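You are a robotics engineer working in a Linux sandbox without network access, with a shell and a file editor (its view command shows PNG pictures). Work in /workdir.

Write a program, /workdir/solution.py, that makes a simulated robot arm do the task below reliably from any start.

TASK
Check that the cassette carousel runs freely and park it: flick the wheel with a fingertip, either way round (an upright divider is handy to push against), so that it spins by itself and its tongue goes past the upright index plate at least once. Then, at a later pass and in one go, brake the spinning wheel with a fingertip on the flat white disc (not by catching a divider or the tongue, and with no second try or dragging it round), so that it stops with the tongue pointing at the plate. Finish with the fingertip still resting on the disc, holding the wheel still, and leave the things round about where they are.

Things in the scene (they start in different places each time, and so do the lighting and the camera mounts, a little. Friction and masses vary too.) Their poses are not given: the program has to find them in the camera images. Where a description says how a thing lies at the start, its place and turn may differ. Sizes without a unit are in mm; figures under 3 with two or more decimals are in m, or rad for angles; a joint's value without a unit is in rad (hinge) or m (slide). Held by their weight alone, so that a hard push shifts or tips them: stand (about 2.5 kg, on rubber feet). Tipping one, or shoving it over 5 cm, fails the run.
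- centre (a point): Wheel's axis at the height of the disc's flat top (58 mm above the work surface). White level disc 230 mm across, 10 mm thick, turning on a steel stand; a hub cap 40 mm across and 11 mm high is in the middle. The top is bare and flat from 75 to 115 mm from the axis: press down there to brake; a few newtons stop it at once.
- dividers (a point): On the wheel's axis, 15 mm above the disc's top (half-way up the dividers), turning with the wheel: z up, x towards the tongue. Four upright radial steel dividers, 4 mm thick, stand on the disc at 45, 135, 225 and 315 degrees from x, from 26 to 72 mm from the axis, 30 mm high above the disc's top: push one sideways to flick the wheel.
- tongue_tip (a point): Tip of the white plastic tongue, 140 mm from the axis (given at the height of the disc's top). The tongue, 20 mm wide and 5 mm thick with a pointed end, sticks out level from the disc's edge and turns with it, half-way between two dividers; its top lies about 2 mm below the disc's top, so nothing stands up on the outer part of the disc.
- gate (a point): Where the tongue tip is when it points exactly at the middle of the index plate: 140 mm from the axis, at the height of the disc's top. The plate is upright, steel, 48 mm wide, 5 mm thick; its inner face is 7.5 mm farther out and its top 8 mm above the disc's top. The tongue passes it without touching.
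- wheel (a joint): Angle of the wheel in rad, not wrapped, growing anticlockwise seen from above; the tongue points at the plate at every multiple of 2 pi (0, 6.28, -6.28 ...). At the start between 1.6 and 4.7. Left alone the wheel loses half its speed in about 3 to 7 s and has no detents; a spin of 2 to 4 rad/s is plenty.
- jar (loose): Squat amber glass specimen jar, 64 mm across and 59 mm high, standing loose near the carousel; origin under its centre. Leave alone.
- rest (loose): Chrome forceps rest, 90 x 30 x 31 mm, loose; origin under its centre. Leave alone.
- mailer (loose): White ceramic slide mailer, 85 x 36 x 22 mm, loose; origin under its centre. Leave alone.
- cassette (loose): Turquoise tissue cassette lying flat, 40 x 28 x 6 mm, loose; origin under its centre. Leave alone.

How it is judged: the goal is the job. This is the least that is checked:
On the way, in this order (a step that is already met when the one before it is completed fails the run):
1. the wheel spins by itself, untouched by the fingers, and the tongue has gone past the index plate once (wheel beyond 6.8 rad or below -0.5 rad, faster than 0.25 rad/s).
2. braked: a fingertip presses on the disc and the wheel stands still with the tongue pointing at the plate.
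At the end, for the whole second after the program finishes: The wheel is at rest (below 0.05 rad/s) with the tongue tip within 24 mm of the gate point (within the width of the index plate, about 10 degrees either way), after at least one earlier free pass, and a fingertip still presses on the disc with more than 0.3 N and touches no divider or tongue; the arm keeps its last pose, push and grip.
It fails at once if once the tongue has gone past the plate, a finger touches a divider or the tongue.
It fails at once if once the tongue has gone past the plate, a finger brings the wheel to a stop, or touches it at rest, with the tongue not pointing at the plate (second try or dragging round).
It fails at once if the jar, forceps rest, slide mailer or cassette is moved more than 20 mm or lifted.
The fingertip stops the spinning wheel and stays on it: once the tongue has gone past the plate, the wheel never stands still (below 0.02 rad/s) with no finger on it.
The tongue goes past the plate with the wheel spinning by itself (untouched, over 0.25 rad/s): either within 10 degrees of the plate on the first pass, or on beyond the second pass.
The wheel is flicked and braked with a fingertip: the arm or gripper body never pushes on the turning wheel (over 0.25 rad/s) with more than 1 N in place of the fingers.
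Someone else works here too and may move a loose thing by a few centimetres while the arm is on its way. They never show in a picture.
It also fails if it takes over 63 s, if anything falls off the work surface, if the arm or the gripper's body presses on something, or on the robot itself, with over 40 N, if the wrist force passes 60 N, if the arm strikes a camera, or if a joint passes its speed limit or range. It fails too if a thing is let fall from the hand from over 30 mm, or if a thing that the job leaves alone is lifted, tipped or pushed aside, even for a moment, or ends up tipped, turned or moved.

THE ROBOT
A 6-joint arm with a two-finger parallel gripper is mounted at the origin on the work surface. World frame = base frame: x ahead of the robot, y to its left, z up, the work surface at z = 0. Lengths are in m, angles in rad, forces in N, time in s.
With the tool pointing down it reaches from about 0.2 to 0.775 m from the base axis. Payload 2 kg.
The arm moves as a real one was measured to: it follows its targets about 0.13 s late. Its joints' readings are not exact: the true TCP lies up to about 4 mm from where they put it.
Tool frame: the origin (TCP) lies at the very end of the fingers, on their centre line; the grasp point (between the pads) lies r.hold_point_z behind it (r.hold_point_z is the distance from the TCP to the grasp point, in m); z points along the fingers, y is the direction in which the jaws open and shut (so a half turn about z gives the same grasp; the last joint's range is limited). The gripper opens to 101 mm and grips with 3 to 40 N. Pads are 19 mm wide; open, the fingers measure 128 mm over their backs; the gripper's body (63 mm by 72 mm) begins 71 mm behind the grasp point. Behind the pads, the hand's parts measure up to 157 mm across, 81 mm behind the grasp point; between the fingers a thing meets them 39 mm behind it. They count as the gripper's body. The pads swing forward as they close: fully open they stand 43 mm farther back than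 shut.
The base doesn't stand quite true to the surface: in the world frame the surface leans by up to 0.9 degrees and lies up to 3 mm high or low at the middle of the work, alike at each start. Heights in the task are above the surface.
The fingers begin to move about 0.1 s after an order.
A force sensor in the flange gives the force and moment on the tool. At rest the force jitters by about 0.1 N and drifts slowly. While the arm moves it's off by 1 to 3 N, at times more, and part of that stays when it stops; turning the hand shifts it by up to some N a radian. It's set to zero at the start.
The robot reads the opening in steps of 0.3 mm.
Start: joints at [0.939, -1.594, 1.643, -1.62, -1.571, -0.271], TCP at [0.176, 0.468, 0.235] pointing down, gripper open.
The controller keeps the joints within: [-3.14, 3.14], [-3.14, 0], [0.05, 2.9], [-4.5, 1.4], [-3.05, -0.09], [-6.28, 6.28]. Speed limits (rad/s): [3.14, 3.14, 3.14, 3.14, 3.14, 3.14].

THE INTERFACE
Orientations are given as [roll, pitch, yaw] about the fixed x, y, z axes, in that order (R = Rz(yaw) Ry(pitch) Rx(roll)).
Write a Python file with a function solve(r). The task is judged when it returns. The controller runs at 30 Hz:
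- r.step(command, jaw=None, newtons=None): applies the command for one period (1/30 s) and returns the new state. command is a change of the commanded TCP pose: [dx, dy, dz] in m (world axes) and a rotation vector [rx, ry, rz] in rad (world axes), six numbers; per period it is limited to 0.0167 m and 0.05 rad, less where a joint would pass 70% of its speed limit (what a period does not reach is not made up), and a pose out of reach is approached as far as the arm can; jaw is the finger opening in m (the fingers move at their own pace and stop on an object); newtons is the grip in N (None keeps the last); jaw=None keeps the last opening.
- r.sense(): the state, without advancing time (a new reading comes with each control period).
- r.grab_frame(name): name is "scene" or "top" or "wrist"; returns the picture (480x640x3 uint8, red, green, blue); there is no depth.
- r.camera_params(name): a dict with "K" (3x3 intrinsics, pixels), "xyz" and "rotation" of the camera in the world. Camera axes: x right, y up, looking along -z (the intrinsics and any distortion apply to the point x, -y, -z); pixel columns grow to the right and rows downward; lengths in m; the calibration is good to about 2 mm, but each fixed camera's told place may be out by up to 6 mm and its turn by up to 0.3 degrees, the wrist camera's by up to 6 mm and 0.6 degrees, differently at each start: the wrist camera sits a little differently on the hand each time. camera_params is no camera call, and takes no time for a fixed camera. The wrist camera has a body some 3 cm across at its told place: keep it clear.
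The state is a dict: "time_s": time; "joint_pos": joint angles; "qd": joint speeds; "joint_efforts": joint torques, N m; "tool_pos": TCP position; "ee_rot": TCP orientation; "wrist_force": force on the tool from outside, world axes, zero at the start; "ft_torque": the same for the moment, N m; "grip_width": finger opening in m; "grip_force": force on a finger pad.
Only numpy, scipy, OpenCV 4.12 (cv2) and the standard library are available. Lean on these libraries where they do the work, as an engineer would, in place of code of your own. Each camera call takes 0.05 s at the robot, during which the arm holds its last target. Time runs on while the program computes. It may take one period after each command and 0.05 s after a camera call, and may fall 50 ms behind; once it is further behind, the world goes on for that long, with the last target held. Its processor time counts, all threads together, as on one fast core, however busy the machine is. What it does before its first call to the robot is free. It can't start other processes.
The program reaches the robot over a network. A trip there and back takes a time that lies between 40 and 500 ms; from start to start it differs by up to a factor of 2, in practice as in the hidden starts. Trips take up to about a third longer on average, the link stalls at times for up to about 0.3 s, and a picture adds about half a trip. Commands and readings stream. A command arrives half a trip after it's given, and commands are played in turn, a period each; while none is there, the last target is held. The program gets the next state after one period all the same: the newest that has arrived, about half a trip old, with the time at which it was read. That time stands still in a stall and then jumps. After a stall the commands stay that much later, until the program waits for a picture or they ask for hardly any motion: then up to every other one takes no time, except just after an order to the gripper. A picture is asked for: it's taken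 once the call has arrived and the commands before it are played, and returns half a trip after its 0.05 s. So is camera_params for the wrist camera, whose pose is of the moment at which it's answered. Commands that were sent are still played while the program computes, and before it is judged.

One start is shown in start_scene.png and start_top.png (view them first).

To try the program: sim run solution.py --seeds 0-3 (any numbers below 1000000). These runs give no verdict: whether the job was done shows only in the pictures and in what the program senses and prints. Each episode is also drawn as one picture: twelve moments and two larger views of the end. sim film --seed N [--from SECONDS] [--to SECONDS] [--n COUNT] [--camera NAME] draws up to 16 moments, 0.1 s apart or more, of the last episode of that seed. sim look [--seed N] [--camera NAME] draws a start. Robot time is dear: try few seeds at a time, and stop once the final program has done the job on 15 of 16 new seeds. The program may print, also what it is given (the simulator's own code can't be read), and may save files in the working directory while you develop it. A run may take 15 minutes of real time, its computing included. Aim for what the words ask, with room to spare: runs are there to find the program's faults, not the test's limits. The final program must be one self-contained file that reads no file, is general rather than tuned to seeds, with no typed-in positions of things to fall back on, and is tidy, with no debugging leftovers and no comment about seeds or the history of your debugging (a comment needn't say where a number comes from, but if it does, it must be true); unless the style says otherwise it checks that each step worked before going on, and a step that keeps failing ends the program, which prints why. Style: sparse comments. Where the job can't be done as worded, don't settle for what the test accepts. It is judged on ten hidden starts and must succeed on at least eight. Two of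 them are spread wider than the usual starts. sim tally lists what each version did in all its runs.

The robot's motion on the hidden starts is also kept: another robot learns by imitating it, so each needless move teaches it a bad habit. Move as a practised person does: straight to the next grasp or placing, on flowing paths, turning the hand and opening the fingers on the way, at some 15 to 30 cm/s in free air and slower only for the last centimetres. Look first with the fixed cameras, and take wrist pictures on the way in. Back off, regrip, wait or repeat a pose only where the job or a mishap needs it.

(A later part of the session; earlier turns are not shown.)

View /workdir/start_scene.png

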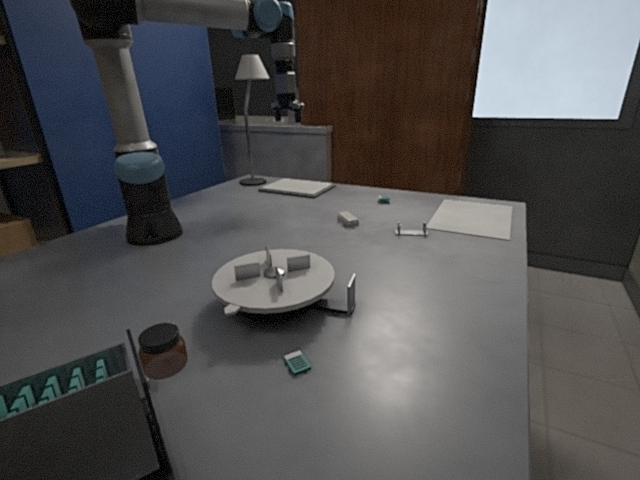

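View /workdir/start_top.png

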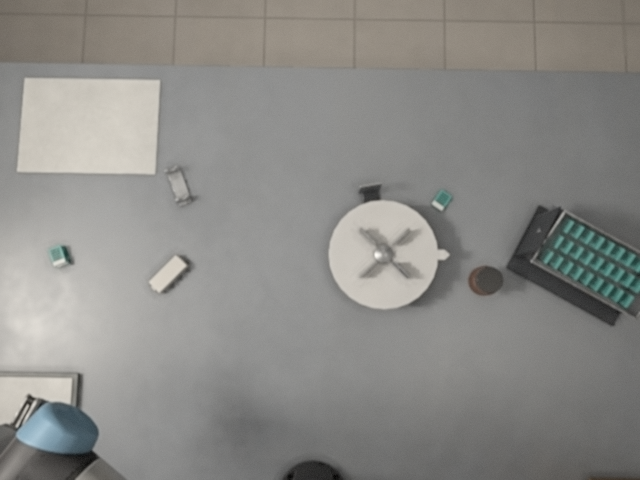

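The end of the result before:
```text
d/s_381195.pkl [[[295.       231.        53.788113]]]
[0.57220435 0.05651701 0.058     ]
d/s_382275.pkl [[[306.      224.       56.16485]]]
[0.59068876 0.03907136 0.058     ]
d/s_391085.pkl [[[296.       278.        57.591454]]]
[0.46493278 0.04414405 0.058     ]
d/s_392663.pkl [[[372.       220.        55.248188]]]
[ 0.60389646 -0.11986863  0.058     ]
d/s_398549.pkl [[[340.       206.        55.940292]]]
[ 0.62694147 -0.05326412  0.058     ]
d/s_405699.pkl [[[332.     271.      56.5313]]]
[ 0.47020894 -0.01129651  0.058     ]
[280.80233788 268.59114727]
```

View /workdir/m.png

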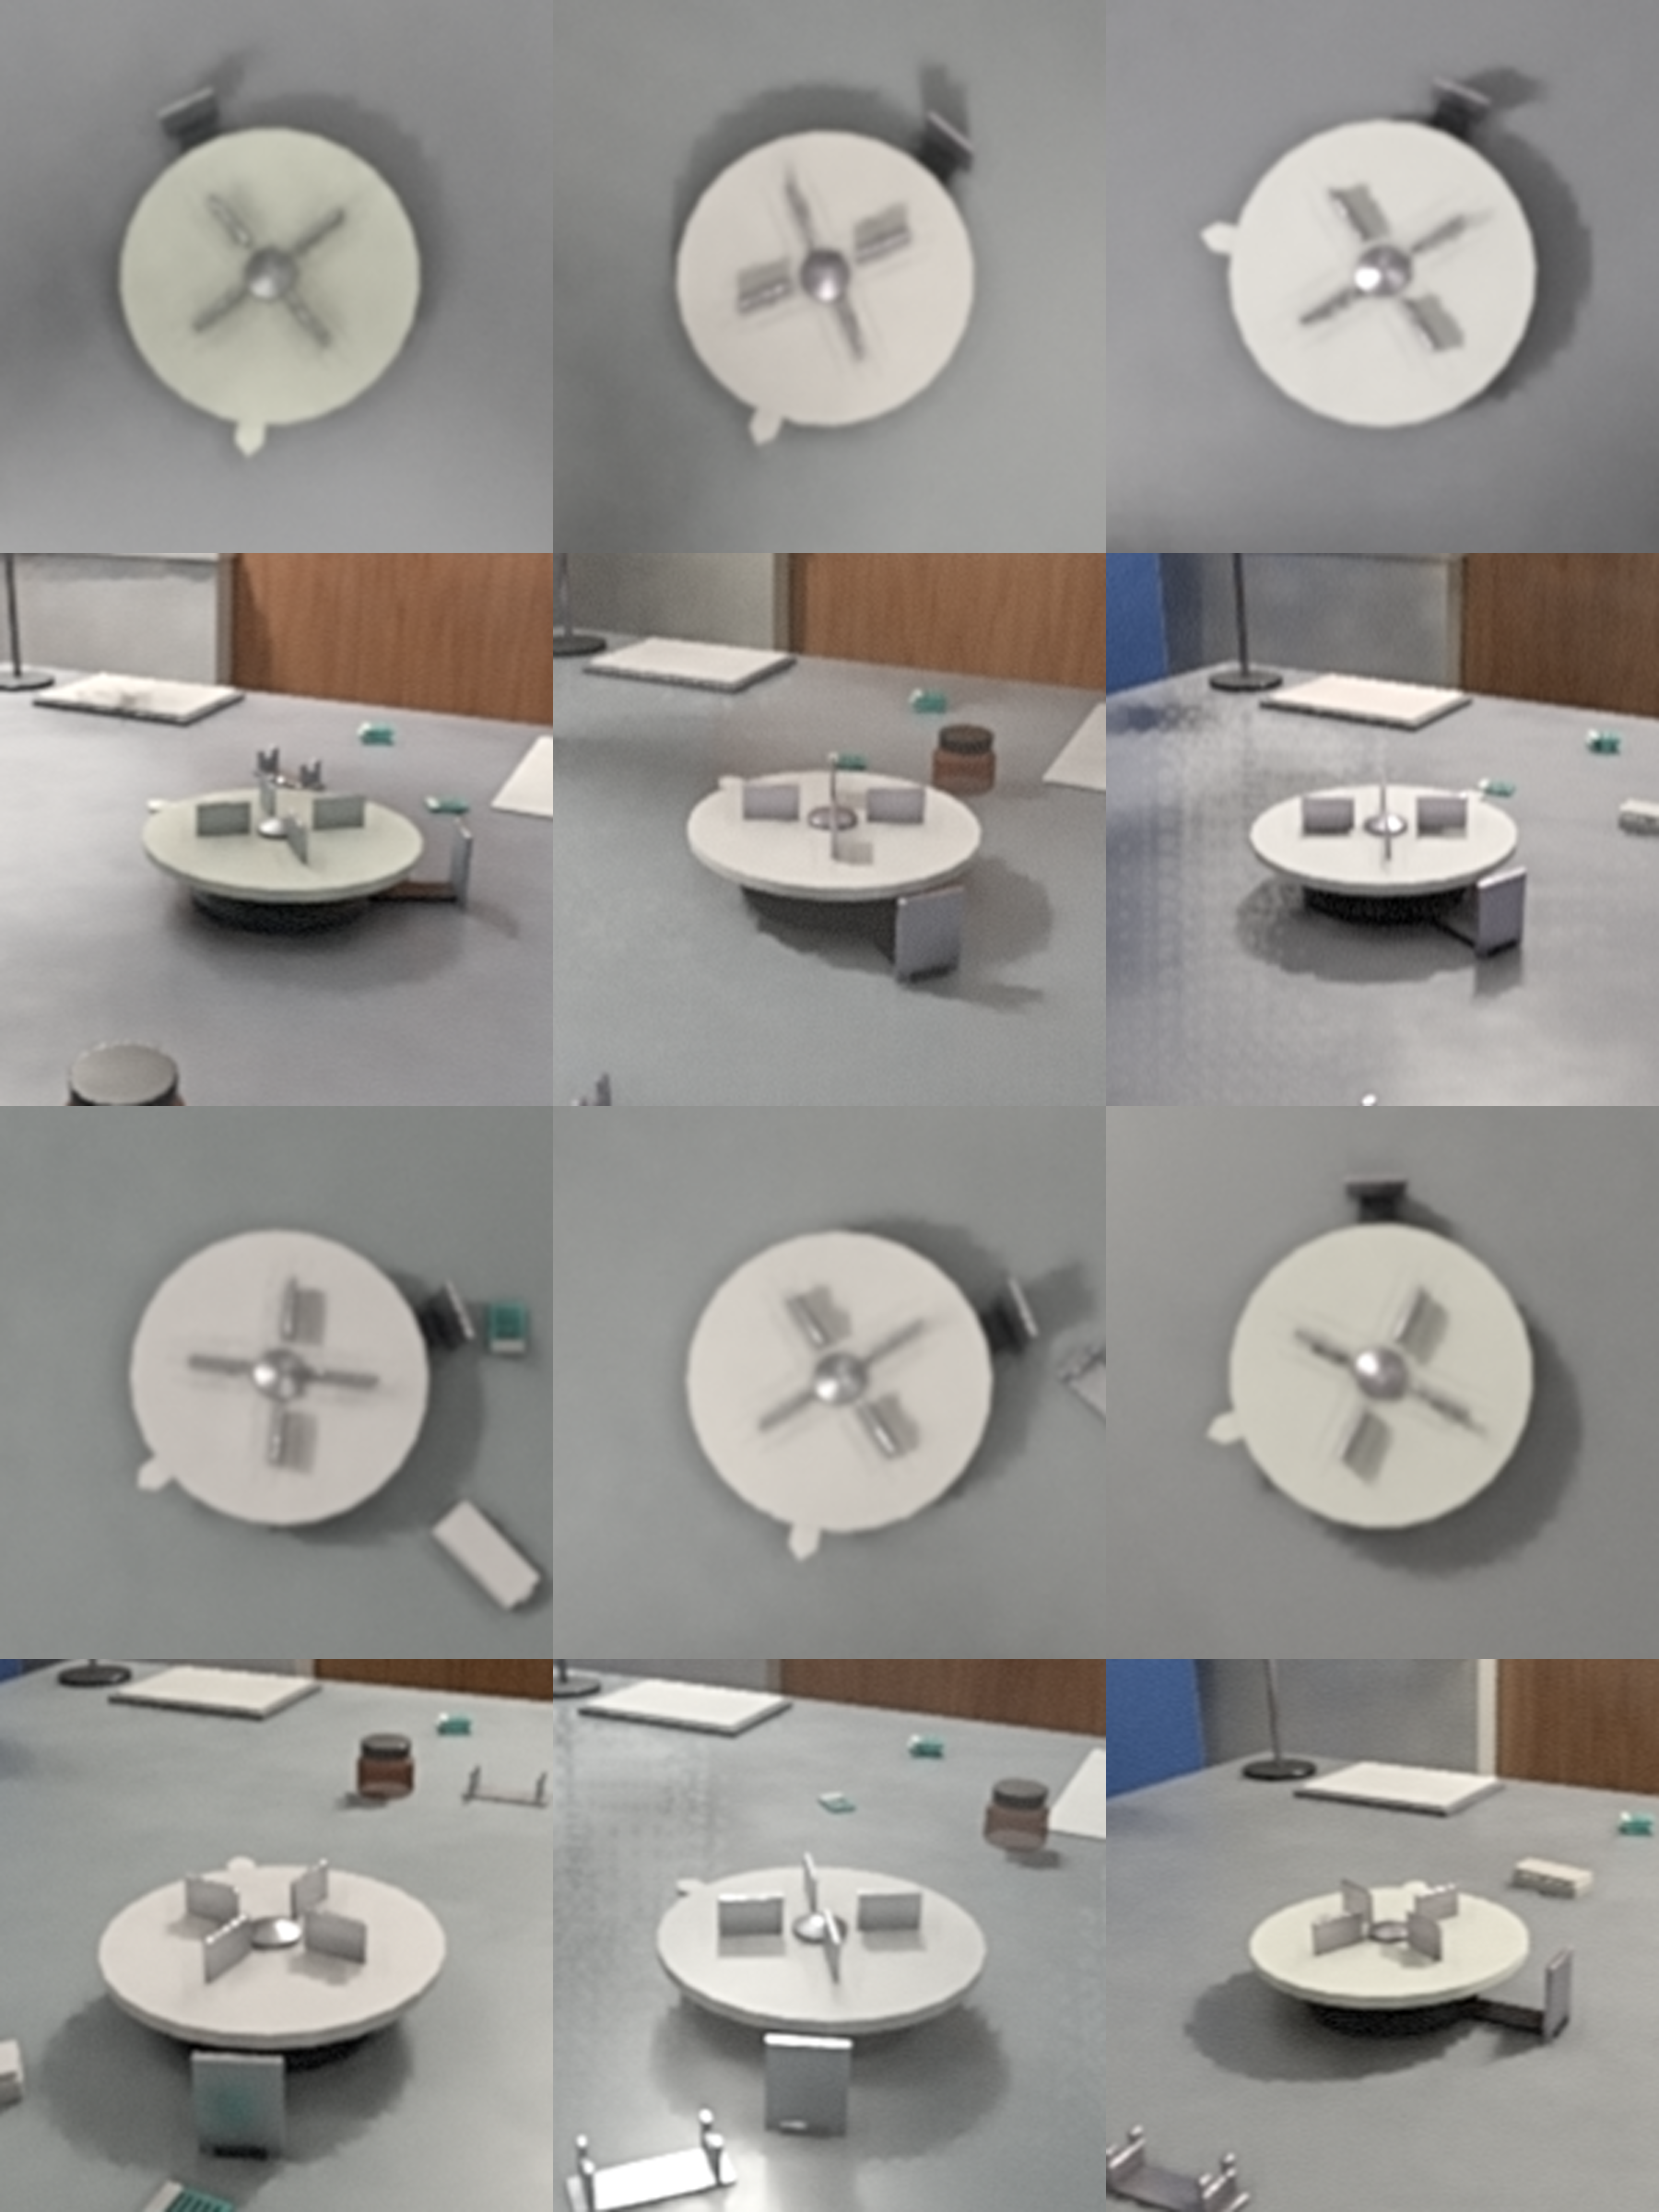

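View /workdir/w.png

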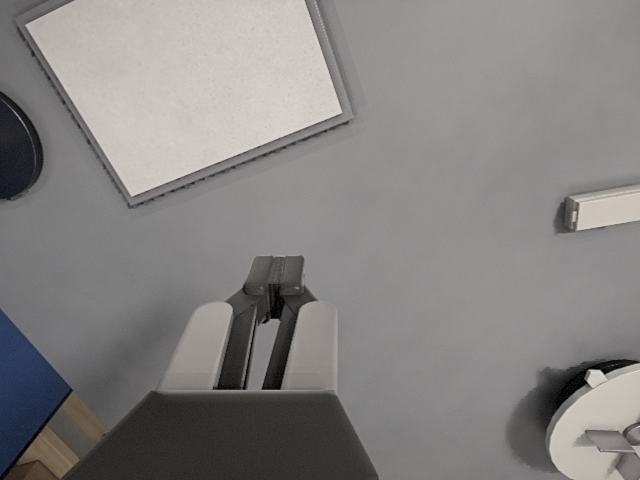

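```bash
cd /workdir; cat > exp.py <<'E'
import numpy as np, cv2, pickle
from scipy.spatial.transform import Rotation as Ro
def proj(c,P):
    R=Ro.from_euler('xyz',c['rotation']).as_matrix(); q=(np.asarray(P)-c['xyz'])@R*[1,-1,-1]
    return (q@c['K'].T)[...,:2]/q[...,2:]
def e(a): return np.array([np.cos(a),np.sin(a),0])
def solve(r):
    out={'log':[],'fr':[]}
    c=r.camera_params('top'); im=r.grab_frame('top'); out['top']=(c,im); out['sc']=r.camera_params('scene')
    g=cv2.cvtColor(im,cv2.COLOR_RGB2GRAY)
    u,v,_=cv2.HoughCircles(g,cv2.HOUGH_GRADIENT_ALT,1,50,param1=100,param2=0.7,minRadius=45,maxRadius=65)[0,0]
    R=Ro.from_euler('xyz',c['rotation']).as_matrix(); d=R@(np.linalg.solve(c['K'],[u,v,1])*[1,-1,-1]); C=c['xyz']+d*(0.058-c['xyz'][2])/d[2]
    A=np.radians(np.arange(360.)); p=proj(c,C+0.126*np.array([e(a) for a in A])).astype(np.float32)
    pr=cv2.remap(g,p[None,:,0],p[None,:,1],1)[0].astype(float)
    from scipy.ndimage import gaussian_filter1d as gf
    th=A[np.argmax(gf(pr,2,mode='wrap')-gf(pr,8,mode='wrap'))]; print(C,th)
    s=1; cand=th+np.pi/4+np.arange(4)*np.pi/2-s*np.radians(34)
    az=cand[np.argmin(np.abs((cand-np.radians(170)+np.pi)%(2*np.pi)-np.pi))]
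    foot=az+s*np.radians(49); P=C+0.095*e(az); yaw=(foot+np.pi+np.pi)%(2*np.pi)-np.pi
    st=r.sense(); cur=np.r_[st['tool_pos'],st['ee_rot'][2]]
    def step(t,tag):
        nonlocal cur
        d=t-cur; st=r.step([*d[:3],0,0,d[3]],jaw=0.0,newtons=40); cur=t.copy()
        out['log'].append((tag,st['time_s'],cur.copy(),st['tool_pos'],st['wrist_force'])); return st
    def move(t,T,tag):
        a=cur.copy(); n=int(T*30)
        for i in range(1,n+1):
            x=i/n; step(a+(t-a)*(3*x*x-2*x**3),tag)
    move(np.r_[P+[0,0,0.08],yaw],2.6,'a')
    for i in range(8): step(cur,'w')
    out['w1']=(r.camera_params('wrist'),r.grab_frame('wrist'),r.sense())
    move(np.r_[P+[0,0,0.012],yaw],0.8,'b')
    for i in range(8): st=step(cur,'w')
    f0=st['wrist_force'][2]
    for i in range(200):
        st=step(cur-[0,0,0.004/30,0],'p')
        if st['wrist_force'][2]-f0>4: break
    for i in range(15): st=step(cur,'h')
    out['w2']=(r.camera_params('wrist'),r.grab_frame('wrist'),r.sense())
    z=cur[2]
    move(cur+[0,0,0.012,0],0.4,'u')
    t=s*e(foot+np.pi/2); v=0;x=0
    while x<0.115:
        v=min(0.17,v+0.03); x+=v/30; step(cur+np.r_[t*v/30,0],'f')
    move(cur+np.r_[t*0.03,0],0.3,'f')
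    for i in range(8): st=step(cur,'h')
    for i in range(150):
        n=('top','wrist','top','scene')[i%4]; im=r.grab_frame(n); out['fr'].append((n,r.sense()['time_s'],im))
    out['wc']=r.camera_params('wrist'); out['C']=C
    pickle.dump(out,open('/workdir/d/e.pkl','wb'))
E
sim run exp.py --seeds 2; python3 -c "
import pickle,numpy as np,cv2
np.set_printoptions(precision=4,suppress=True)
o=pickle.load(open('d/e.pkl','rb'))
L=o['log']; k=[i for i,l in enumerate(L) if l[0]=='p'][-1]
for l in L[k-20:]: print(l[0],l[1],l[2][:3],l[3],l[4].round(1))
ims=[o['w1'][1],o['w2'][1]]+[f[2] for f in o['fr'][:7]]
cv2.imwrite('m.png',np.vstack([np.hstack(ims[i*3:i*3+3]) for i in range(3)])[...,::-1])"
```

View /workdir/m.png

```text
seed 2: stopped at 36.70 s: the program stopped with an error, or used up its computing time (36.7 s)
  peaks (forces smoothed over 0.04 s; joint_speed as a share of its limit): {'wrist_N': 23.16, 'joint_speed': 0.28}; upsets: ['stand was moved 19 mm at 2.6 s']
  printed:
    Traceback (most recent call last):
      File "/workdir/exp.py", line 50, in solve
        pickle.dump(out,open('/workdir/d/e.pkl','wb'))
        ~~~~~~~~~~~^^^^^^^^^^^^^^^^^^^^^^^^^^^^^^^^^^^
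    OSError: [Errno 27] File too large
    [ 0.60389646 -0.11986863  0.058     ] 2.234021442552742
seed 2 drawn, picture: /workdir/pics/film_8_2.png
1 run
Traceback (most recent call last):
  File "<string>", line 4, in <module>
    o=pickle.load(open('d/e.pkl','rb'))
_pickle.UnpicklingError: pickle data was truncated
```

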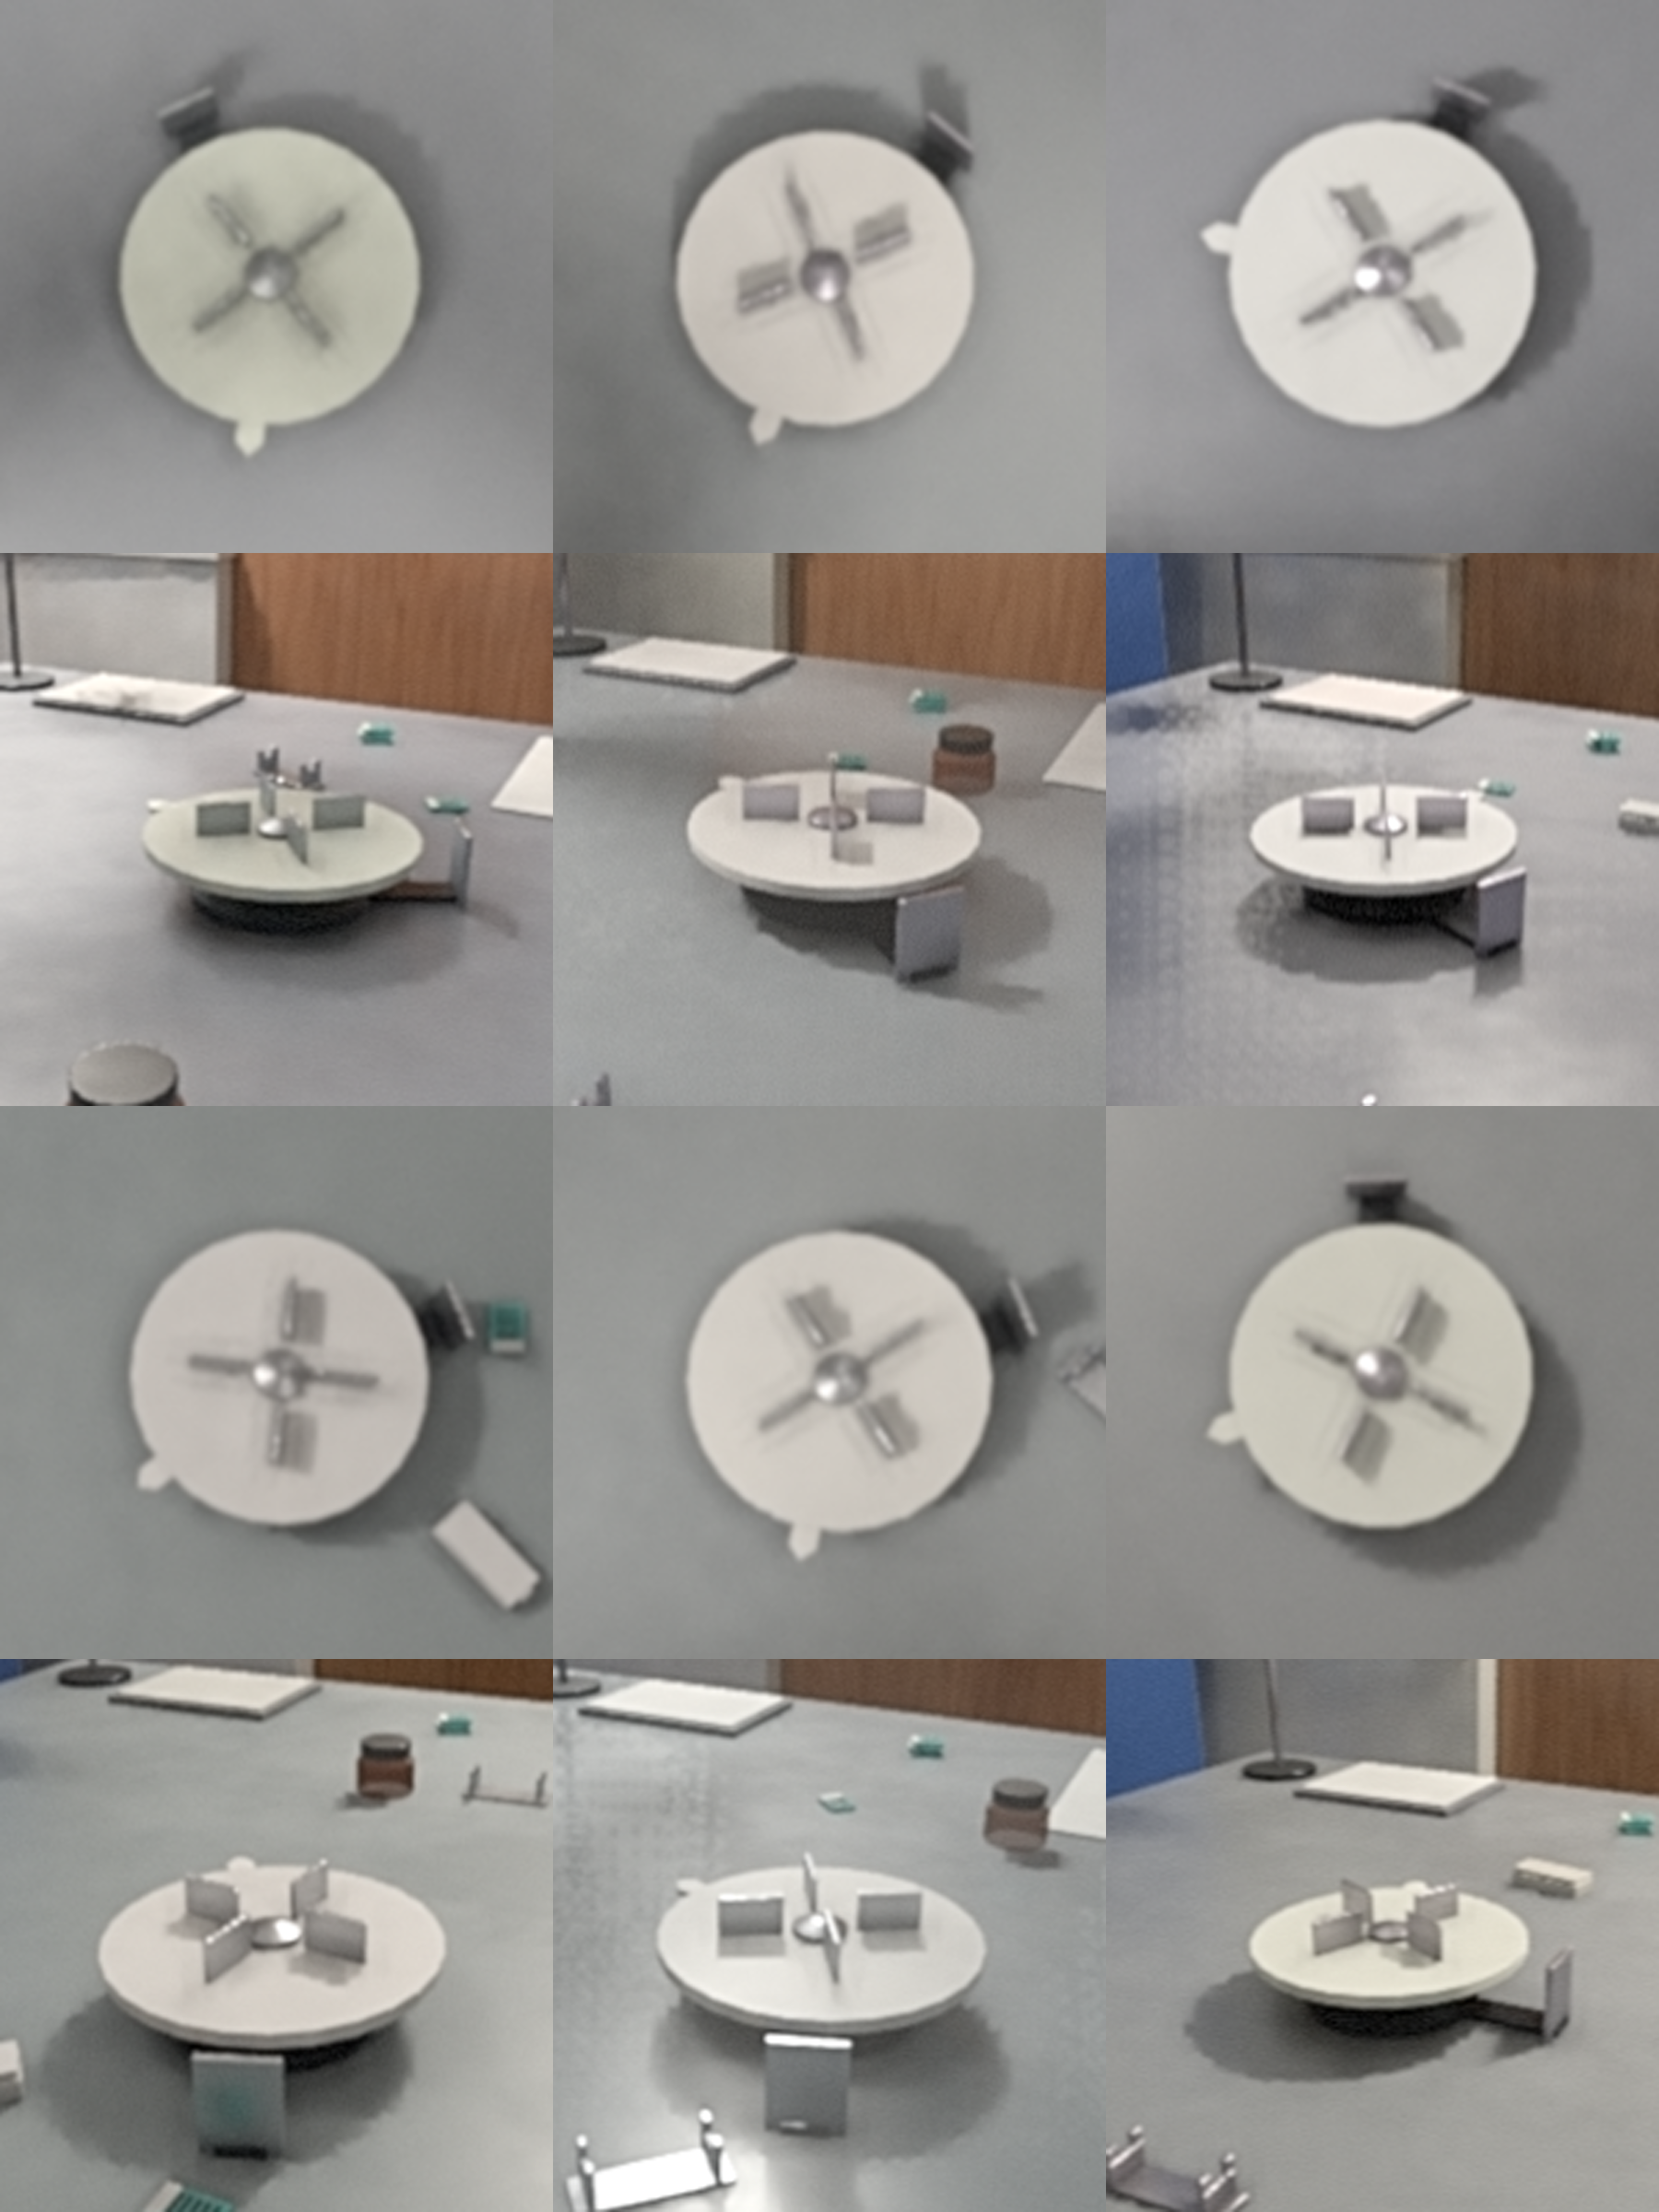

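```bash
cd /workdir; ls -la d/e.pkl; sim film --seed 2 --from 2.0 --to 3.1 --n 12 --camera scene
```

View /workdir/pics/film_8_2.png

```text
-rw-r--r-- 1 agent agent 67108864 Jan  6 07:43 d/e.pkl
picture: /workdir/pics/part_0_2.png
```

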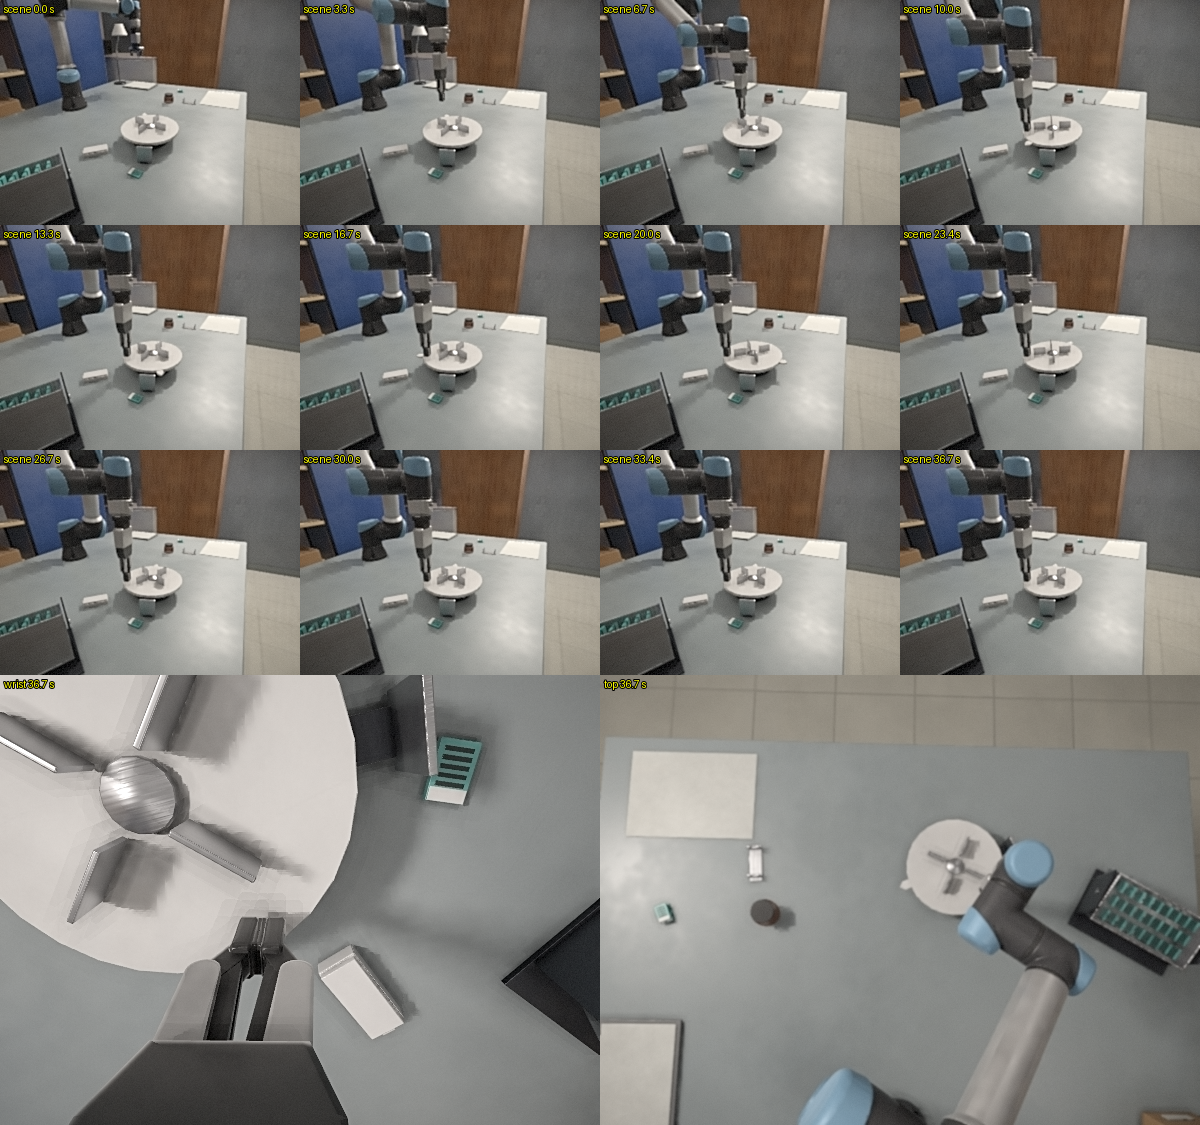

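View /workdir/pics/part_0_2.png

```bash
cd /workdir; cat > rec.py <<'E'
import pickle,numpy as np,cv2
np.set_printoptions(precision=4,suppress=True)
u=pickle._Unpickler(open('d/e.pkl','rb'))
try: u.load()
except Exception as ex: print(repr(ex))
M=list(u.memo.values())
L=[m for m in M if isinstance(m,tuple) and len(m)==5 and isinstance(m[0],str) and isinstance(m[1],float)]
F=[m for m in M if isinstance(m,tuple) and len(m)==3 and isinstance(m[0],str) and isinstance(m[1],float)]
pickle.dump((L,F),open('d/e2.pkl','wb'))
k=[i for i,l in enumerate(L) if l[0]=='p'][-1]
for l in L[k-20:]: print(l[0],l[1],l[2][:3],l[3],l[4].round(1))
print(len(F),F[-1][1])
ims=[f[2] for f in F[:9]]
cv2.imwrite('m.png',np.vstack([np.hstack(ims[i*3:i*3+3]) for i in range(3)])[...,::-1])
E
python3 rec.py
```

View /workdir/m.png

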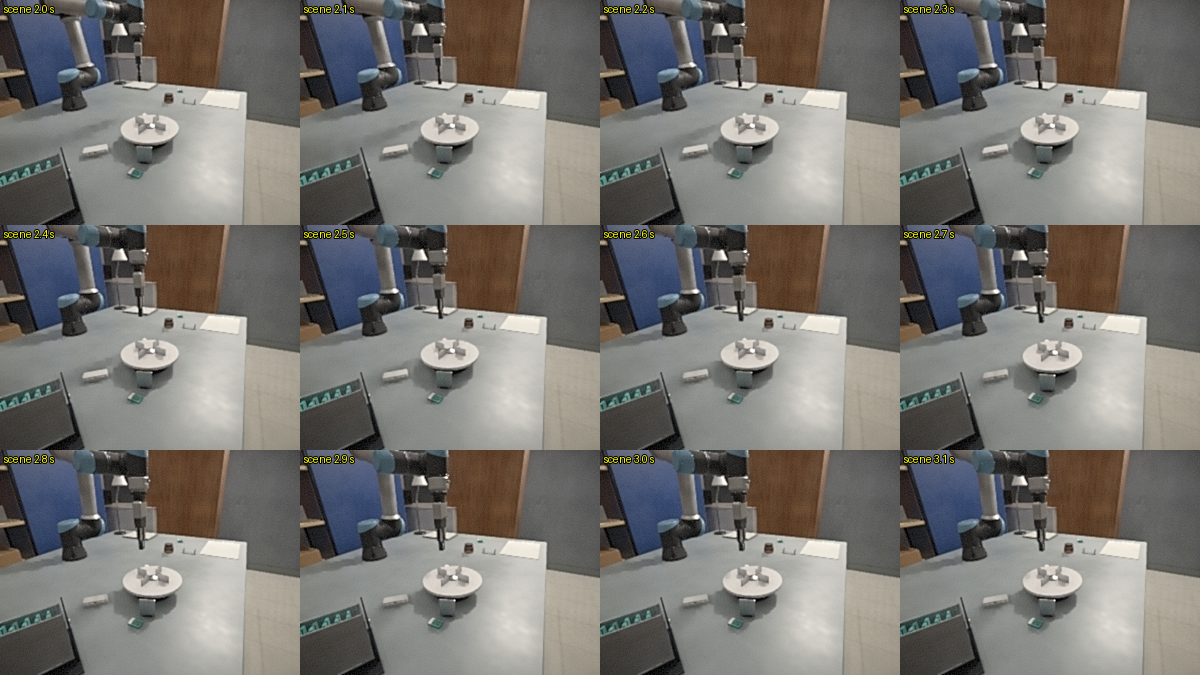

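```text
EOFError()
p 6.7833 [ 0.5322 -0.0575  0.0605] [ 0.5322 -0.0575  0.0619] [-0.6 -1.2 -0.1]
p 6.8167 [ 0.5322 -0.0575  0.0604] [ 0.5322 -0.0575  0.0618] [-0.4 -0.8  0.3]
p 6.85 [ 0.5322 -0.0575  0.0603] [ 0.5322 -0.0575  0.0617] [-0.5 -1.1  0.4]
p 6.8917 [ 0.5322 -0.0575  0.0601] [ 0.5322 -0.0575  0.0615] [-0.4 -0.8  0.5]
p 6.9167 [ 0.5322 -0.0575  0.06  ] [ 0.5322 -0.0575  0.0614] [-0.7 -0.8  0.4]
p 6.95 [ 0.5322 -0.0575  0.0599] [ 0.5322 -0.0575  0.0613] [-0.8 -0.7  0.2]
p 6.975 [ 0.5322 -0.0575  0.0597] [ 0.5322 -0.0575  0.0612] [-1.  -0.9  0.3]
p 7.0167 [ 0.5322 -0.0575  0.0596] [ 0.5322 -0.0575  0.061 ] [-0.8 -1.1  0.7]
p 7.05 [ 0.5322 -0.0575  0.0595] [ 0.5322 -0.0575  0.0609] [-1.  -1.1  0.5]
p 7.0917 [ 0.5322 -0.0575  0.0593] [ 0.5322 -0.0575  0.0607] [-1.1 -1.1  0.3]
p 7.1167 [ 0.5322 -0.0575  0.0592] [ 0.5322 -0.0575  0.0606] [-1.  -1.   0.4]
p 7.15 [ 0.5322 -0.0575  0.0591] [ 0.5322 -0.0575  0.0605] [-1.  -0.7  0.7]
p 7.1833 [ 0.5322 -0.0575  0.0589] [ 0.5322 -0.0575  0.0603] [-1.4 -0.8  0.8]
p 7.2167 [ 0.5322 -0.0575  0.0588] [ 0.5322 -0.0575  0.0602] [-1.4 -0.6  0.6]
p 7.25 [ 0.5322 -0.0575  0.0587] [ 0.5322 -0.0575  0.0601] [-1.8 -0.9  0.4]
p 7.2917 [ 0.5322 -0.0575  0.0585] [ 0.5322 -0.0575  0.0599] [-1.7 -1.   0.6]
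p 7.3167 [ 0.5322 -0.0575  0.0584] [ 0.5322 -0.0575  0.0598] [-2.  -1.   0.4]
p 7.35 [ 0.5322 -0.0575  0.0583] [ 0.5322 -0.0575  0.0597] [-1.7 -0.4  0.3]
p 7.3833 [ 0.5322 -0.0575  0.0581] [ 0.5322 -0.0575  0.0595] [-1.3 -0.4  0.7]
p 7.4167 [ 0.5322 -0.0575  0.058 ] [ 0.5322 -0.0575  0.0594] [-2.   0.2  3.5]
p 7.4583 [ 0.5322 -0.0575  0.0579] [ 0.5323 -0.0575  0.0594] [-2.9  1.   5.6]
h 7.4917 [ 0.5322 -0.0575  0.0579] [ 0.5323 -0.0575  0.0593] [-3.6  1.4  7.4]
h 7.5167 [ 0.5322 -0.0575  0.0579] [ 0.5324 -0.0574  0.0593] [-4.   1.6  8.4]
h 7.55 [ 0.5322 -0.0575  0.0579] [ 0.5324 -0.0574  0.0593] [-4.7  1.9 10.4]
h 7.5917 [ 0.5322 -0.0575  0.0579] [ 0.5324 -0.0574  0.0592] [-5.5  2.6 12.8]
h 7.6167 [ 0.5322 -0.0575  0.0579] [ 0.5325 -0.0574  0.0592] [-5.8  2.7 13.9]
h 7.6583 [ 0.5322 -0.0575  0.0579] [ 0.5325 -0.0573  0.0592] [-6.5  3.4 15.9]
h 7.6917 [ 0.5322 -0.0575  0.0579] [ 0.5325 -0.0573  0.0591] [-7.5  3.7 17.6]
h 7.7083 [ 0.5322 -0.0575  0.0579] [ 0.5326 -0.0573  0.0591] [-7.7  4.  18.2]
h 7.75 [ 0.5322 -0.0575  0.0579] [ 0.5326 -0.0573  0.0591] [-8.1  4.4 19.8]
h 7.7833 [ 0.5322 -0.0575  0.0579] [ 0.5326 -0.0572  0.059 ] [-8.6  4.6 20.5]
h 7.825 [ 0.5322 -0.0575  0.0579] [ 0.5326 -0.0572  0.059 ] [-8.6  4.9 20.8]
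h 7.8333 [ 0.5322 -0.0575  0.0579] [ 0.5327 -0.0572  0.059 ] [-8.5  4.7 20.9]
h 7.8833 [ 0.5322 -0.0575  0.0579] [ 0.5327 -0.0572  0.059 ] [-8.7  4.7 21. ]
h 7.9167 [ 0.5322 -0.0575  0.0579] [ 0.5327 -0.0572  0.059 ] [-8.8  4.7 21.2]
h 7.95 [ 0.5322 -0.0575  0.0579] [ 0.5327 -0.0572  0.059 ] [-8.7  4.9 21.2]
u 8.25 [ 0.5322 -0.0575  0.0581] [ 0.5327 -0.0572  0.059 ] [-8.8  4.8 21.2]
u 8.2833 [ 0.5322 -0.0575  0.0588] [ 0.5327 -0.0572  0.059 ] [-8.5  4.9 21.2]
u 8.3167 [ 0.5322 -0.0575  0.0597] [ 0.5327 -0.0572  0.059 ] [-8.6  4.8 21.2]
u 8.35 [ 0.5322 -0.0575  0.061 ] [ 0.5327 -0.0572  0.059 ] [-8.5  4.8 21.2]
u 8.3917 [ 0.5322 -0.0575  0.0624] [ 0.5326 -0.0572  0.0591] [-7.5  4.1 18.4]
u 8.4083 [ 0.5322 -0.0575  0.0639] [ 0.5326 -0.0572  0.0591] [-6.7  3.7 16.3]
u 8.45 [ 0.5322 -0.0575  0.0654] [ 0.5325 -0.0573  0.0593] [-3.1  1.1  6.8]
u 8.4833 [ 0.5322 -0.0575  0.0668] [ 0.5323 -0.0574  0.0596] [-0.4 -1.2 -0.2]
u 8.5167 [ 0.5322 -0.0575  0.068 ] [ 0.5322 -0.0575  0.0601] [-1.  -1.3 -0.4]
u 8.55 [ 0.5322 -0.0575  0.069 ] [ 0.5322 -0.0575  0.0609] [-1.  -1.1 -0.9]
u 8.5917 [ 0.5322 -0.0575  0.0696] [ 0.5321 -0.0575  0.0624] [-0.6 -1.2 -1.2]
u 8.6167 [ 0.5322 -0.0575  0.0699] [ 0.5322 -0.0575  0.0633] [-1.3 -1.7 -0.7]
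f 8.6583 [ 0.5323 -0.0585  0.0699] [ 0.5322 -0.0575  0.0649] [-0.6 -0.8 -0.4]
f 8.6833 [ 0.5326 -0.0605  0.0699] [ 0.5322 -0.0575  0.0659] [-0.7 -0.8 -0.3]
f 8.725 [ 0.533  -0.0635  0.0699] [ 0.5322 -0.0576  0.0673] [-0.3 -1.1 -1. ]
f 8.7583 [ 0.5336 -0.0674  0.0699] [ 0.5323 -0.0576  0.0682] [-0.8 -1.  -0.7]
f 8.7833 [ 0.5343 -0.0724  0.0699] [ 0.5323 -0.0577  0.0687] [-0.7 -1.  -0.6]
f 8.825 [ 0.5351 -0.078   0.0699] [ 0.5324 -0.0584  0.0693] [-0.7 -0.6 -0.1]
f 8.85 [ 0.5359 -0.0836  0.0699] [ 0.5325 -0.0593  0.0695] [-1.2  0.1  0.4]
f 8.8917 [ 0.5367 -0.0892  0.0699] [ 0.5328 -0.0616  0.0697] [-0.9  0.1 -0.2]
f 8.9167 [ 0.5374 -0.0948  0.0699] [ 0.5331 -0.0637  0.0698] [-1.1  0.  -0.5]
f 8.9583 [ 0.5382 -0.1005  0.0699] [ 0.5338 -0.0682  0.0698] [-1.9  0.1 -0.5]
f 8.9833 [ 0.539  -0.1061  0.0699] [ 0.5343 -0.0714  0.0699] [-1.3 -0.4  0.6]
f 9.0167 [ 0.5398 -0.1117  0.0699] [ 0.5349 -0.0761  0.0699] [-2.2 -0.7  0.1]
f 9.05 [ 0.5406 -0.1173  0.0699] [ 0.5357 -0.0812  0.0699] [-0.8 -0.9  0.6]
f 9.0917 [ 0.5414 -0.1229  0.0699] [ 0.5366 -0.0878  0.0699] [-1.2 -0.9  0.2]
f 9.125 [ 0.5422 -0.1285  0.0699] [ 0.5374 -0.0933  0.0699] [-0.5 -2.2 -0.7]
f 9.15 [ 0.543  -0.1341  0.0699] [ 0.538  -0.0974  0.0699] [-0.1 -1.4 -0.6]
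f 9.1833 [ 0.5438 -0.1397  0.0699] [ 0.5388 -0.103   0.0699] [-0.5 -0.5 -1. ]
f 9.225 [ 0.5445 -0.1453  0.0699] [ 0.5397 -0.1099  0.0699] [-0.2 -0.8 -1.8]
f 9.2583 [ 0.5453 -0.151   0.0699] [ 0.5403 -0.115   0.0698] [-5.4  5.3 -0.8]
f 9.2917 [ 0.5461 -0.1566  0.0699] [ 0.5411 -0.1208  0.0698] [-0.6 -0.8  0. ]
f 9.3167 [ 0.5469 -0.1622  0.0699] [ 0.5418 -0.1252  0.0698] [-1.2 -1.   0.2]
f 9.35 [ 0.5477 -0.1678  0.0699] [ 0.5427 -0.1309  0.0699] [-0.3 -0.2  1.1]
f 9.375 [ 0.5485 -0.1734  0.0699] [ 0.5433 -0.1351  0.0699] [-1.  -0.5  0.5]
f 9.4167 [ 0.5486 -0.1744  0.0699] [ 0.5442 -0.1421  0.0699] [-1.4 -0.5  0.2]
f 9.4583 [ 0.549  -0.1772  0.0699] [ 0.5452 -0.1492  0.0699] [-0.2 -0.6  0.5]
f 9.4833 [ 0.5496 -0.1811  0.0699] [ 0.5458 -0.1534  0.0699] [-1.5 -0.4 -0.4]
f 9.5167 [ 0.5502 -0.1858  0.0699] [ 0.5466 -0.1589  0.0699] [-1.1 -2.  -0.5]
f 9.55 [ 0.5509 -0.1907  0.0699] [ 0.5473 -0.164   0.0699] [-0.3 -1.4 -0.4]
f 9.5833 [ 0.5516 -0.1954  0.0699] [ 0.5478 -0.1682  0.0699] [-0.2 -1.  -0.7]
f 9.6083 [ 0.5521 -0.1994  0.0699] [ 0.5482 -0.171   0.0698] [-0.7 -1.2  0. ]
f 9.6167 [ 0.5525 -0.2021  0.0699] [ 0.5483 -0.1719  0.0698] [-1.4 -0.8 -0.2]
f 9.6167 [ 0.5527 -0.2031  0.0699] [ 0.5483 -0.1719  0.0698] [-1.4 -0.8 -0.2]
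h 9.6167 [ 0.5527 -0.2031  0.0699] [ 0.5483 -0.1719  0.0698] [-1.4 -0.8 -0.2]
h 9.7583 [ 0.5527 -0.2031  0.0699] [ 0.5507 -0.1886  0.0699] [-1.4 -2.  -0.4]
h 9.7917 [ 0.5527 -0.2031  0.0699] [ 0.551  -0.1912  0.0699] [-1.1 -1.9 -0.2]
h 9.825 [ 0.5527 -0.2031  0.0699] [ 0.5512 -0.1929  0.0698] [-0.8 -0.8 -0.5]
h 9.85 [ 0.5527 -0.2031  0.0699] [ 0.5514 -0.1942  0.0698] [-1.  -0.3 -0.5]
h 9.8833 [ 0.5527 -0.2031  0.0699] [ 0.5517 -0.1962  0.0698] [-1.  -0.6 -1. ]
h 9.9167 [ 0.5527 -0.2031  0.0699] [ 0.552  -0.1982  0.0699] [-1.3 -1.7 -0.4]
h 9.95 [ 0.5527 -0.2031  0.0699] [ 0.5522 -0.1999  0.0699] [-1.  -1.1 -0.1]
72 22.5917
```

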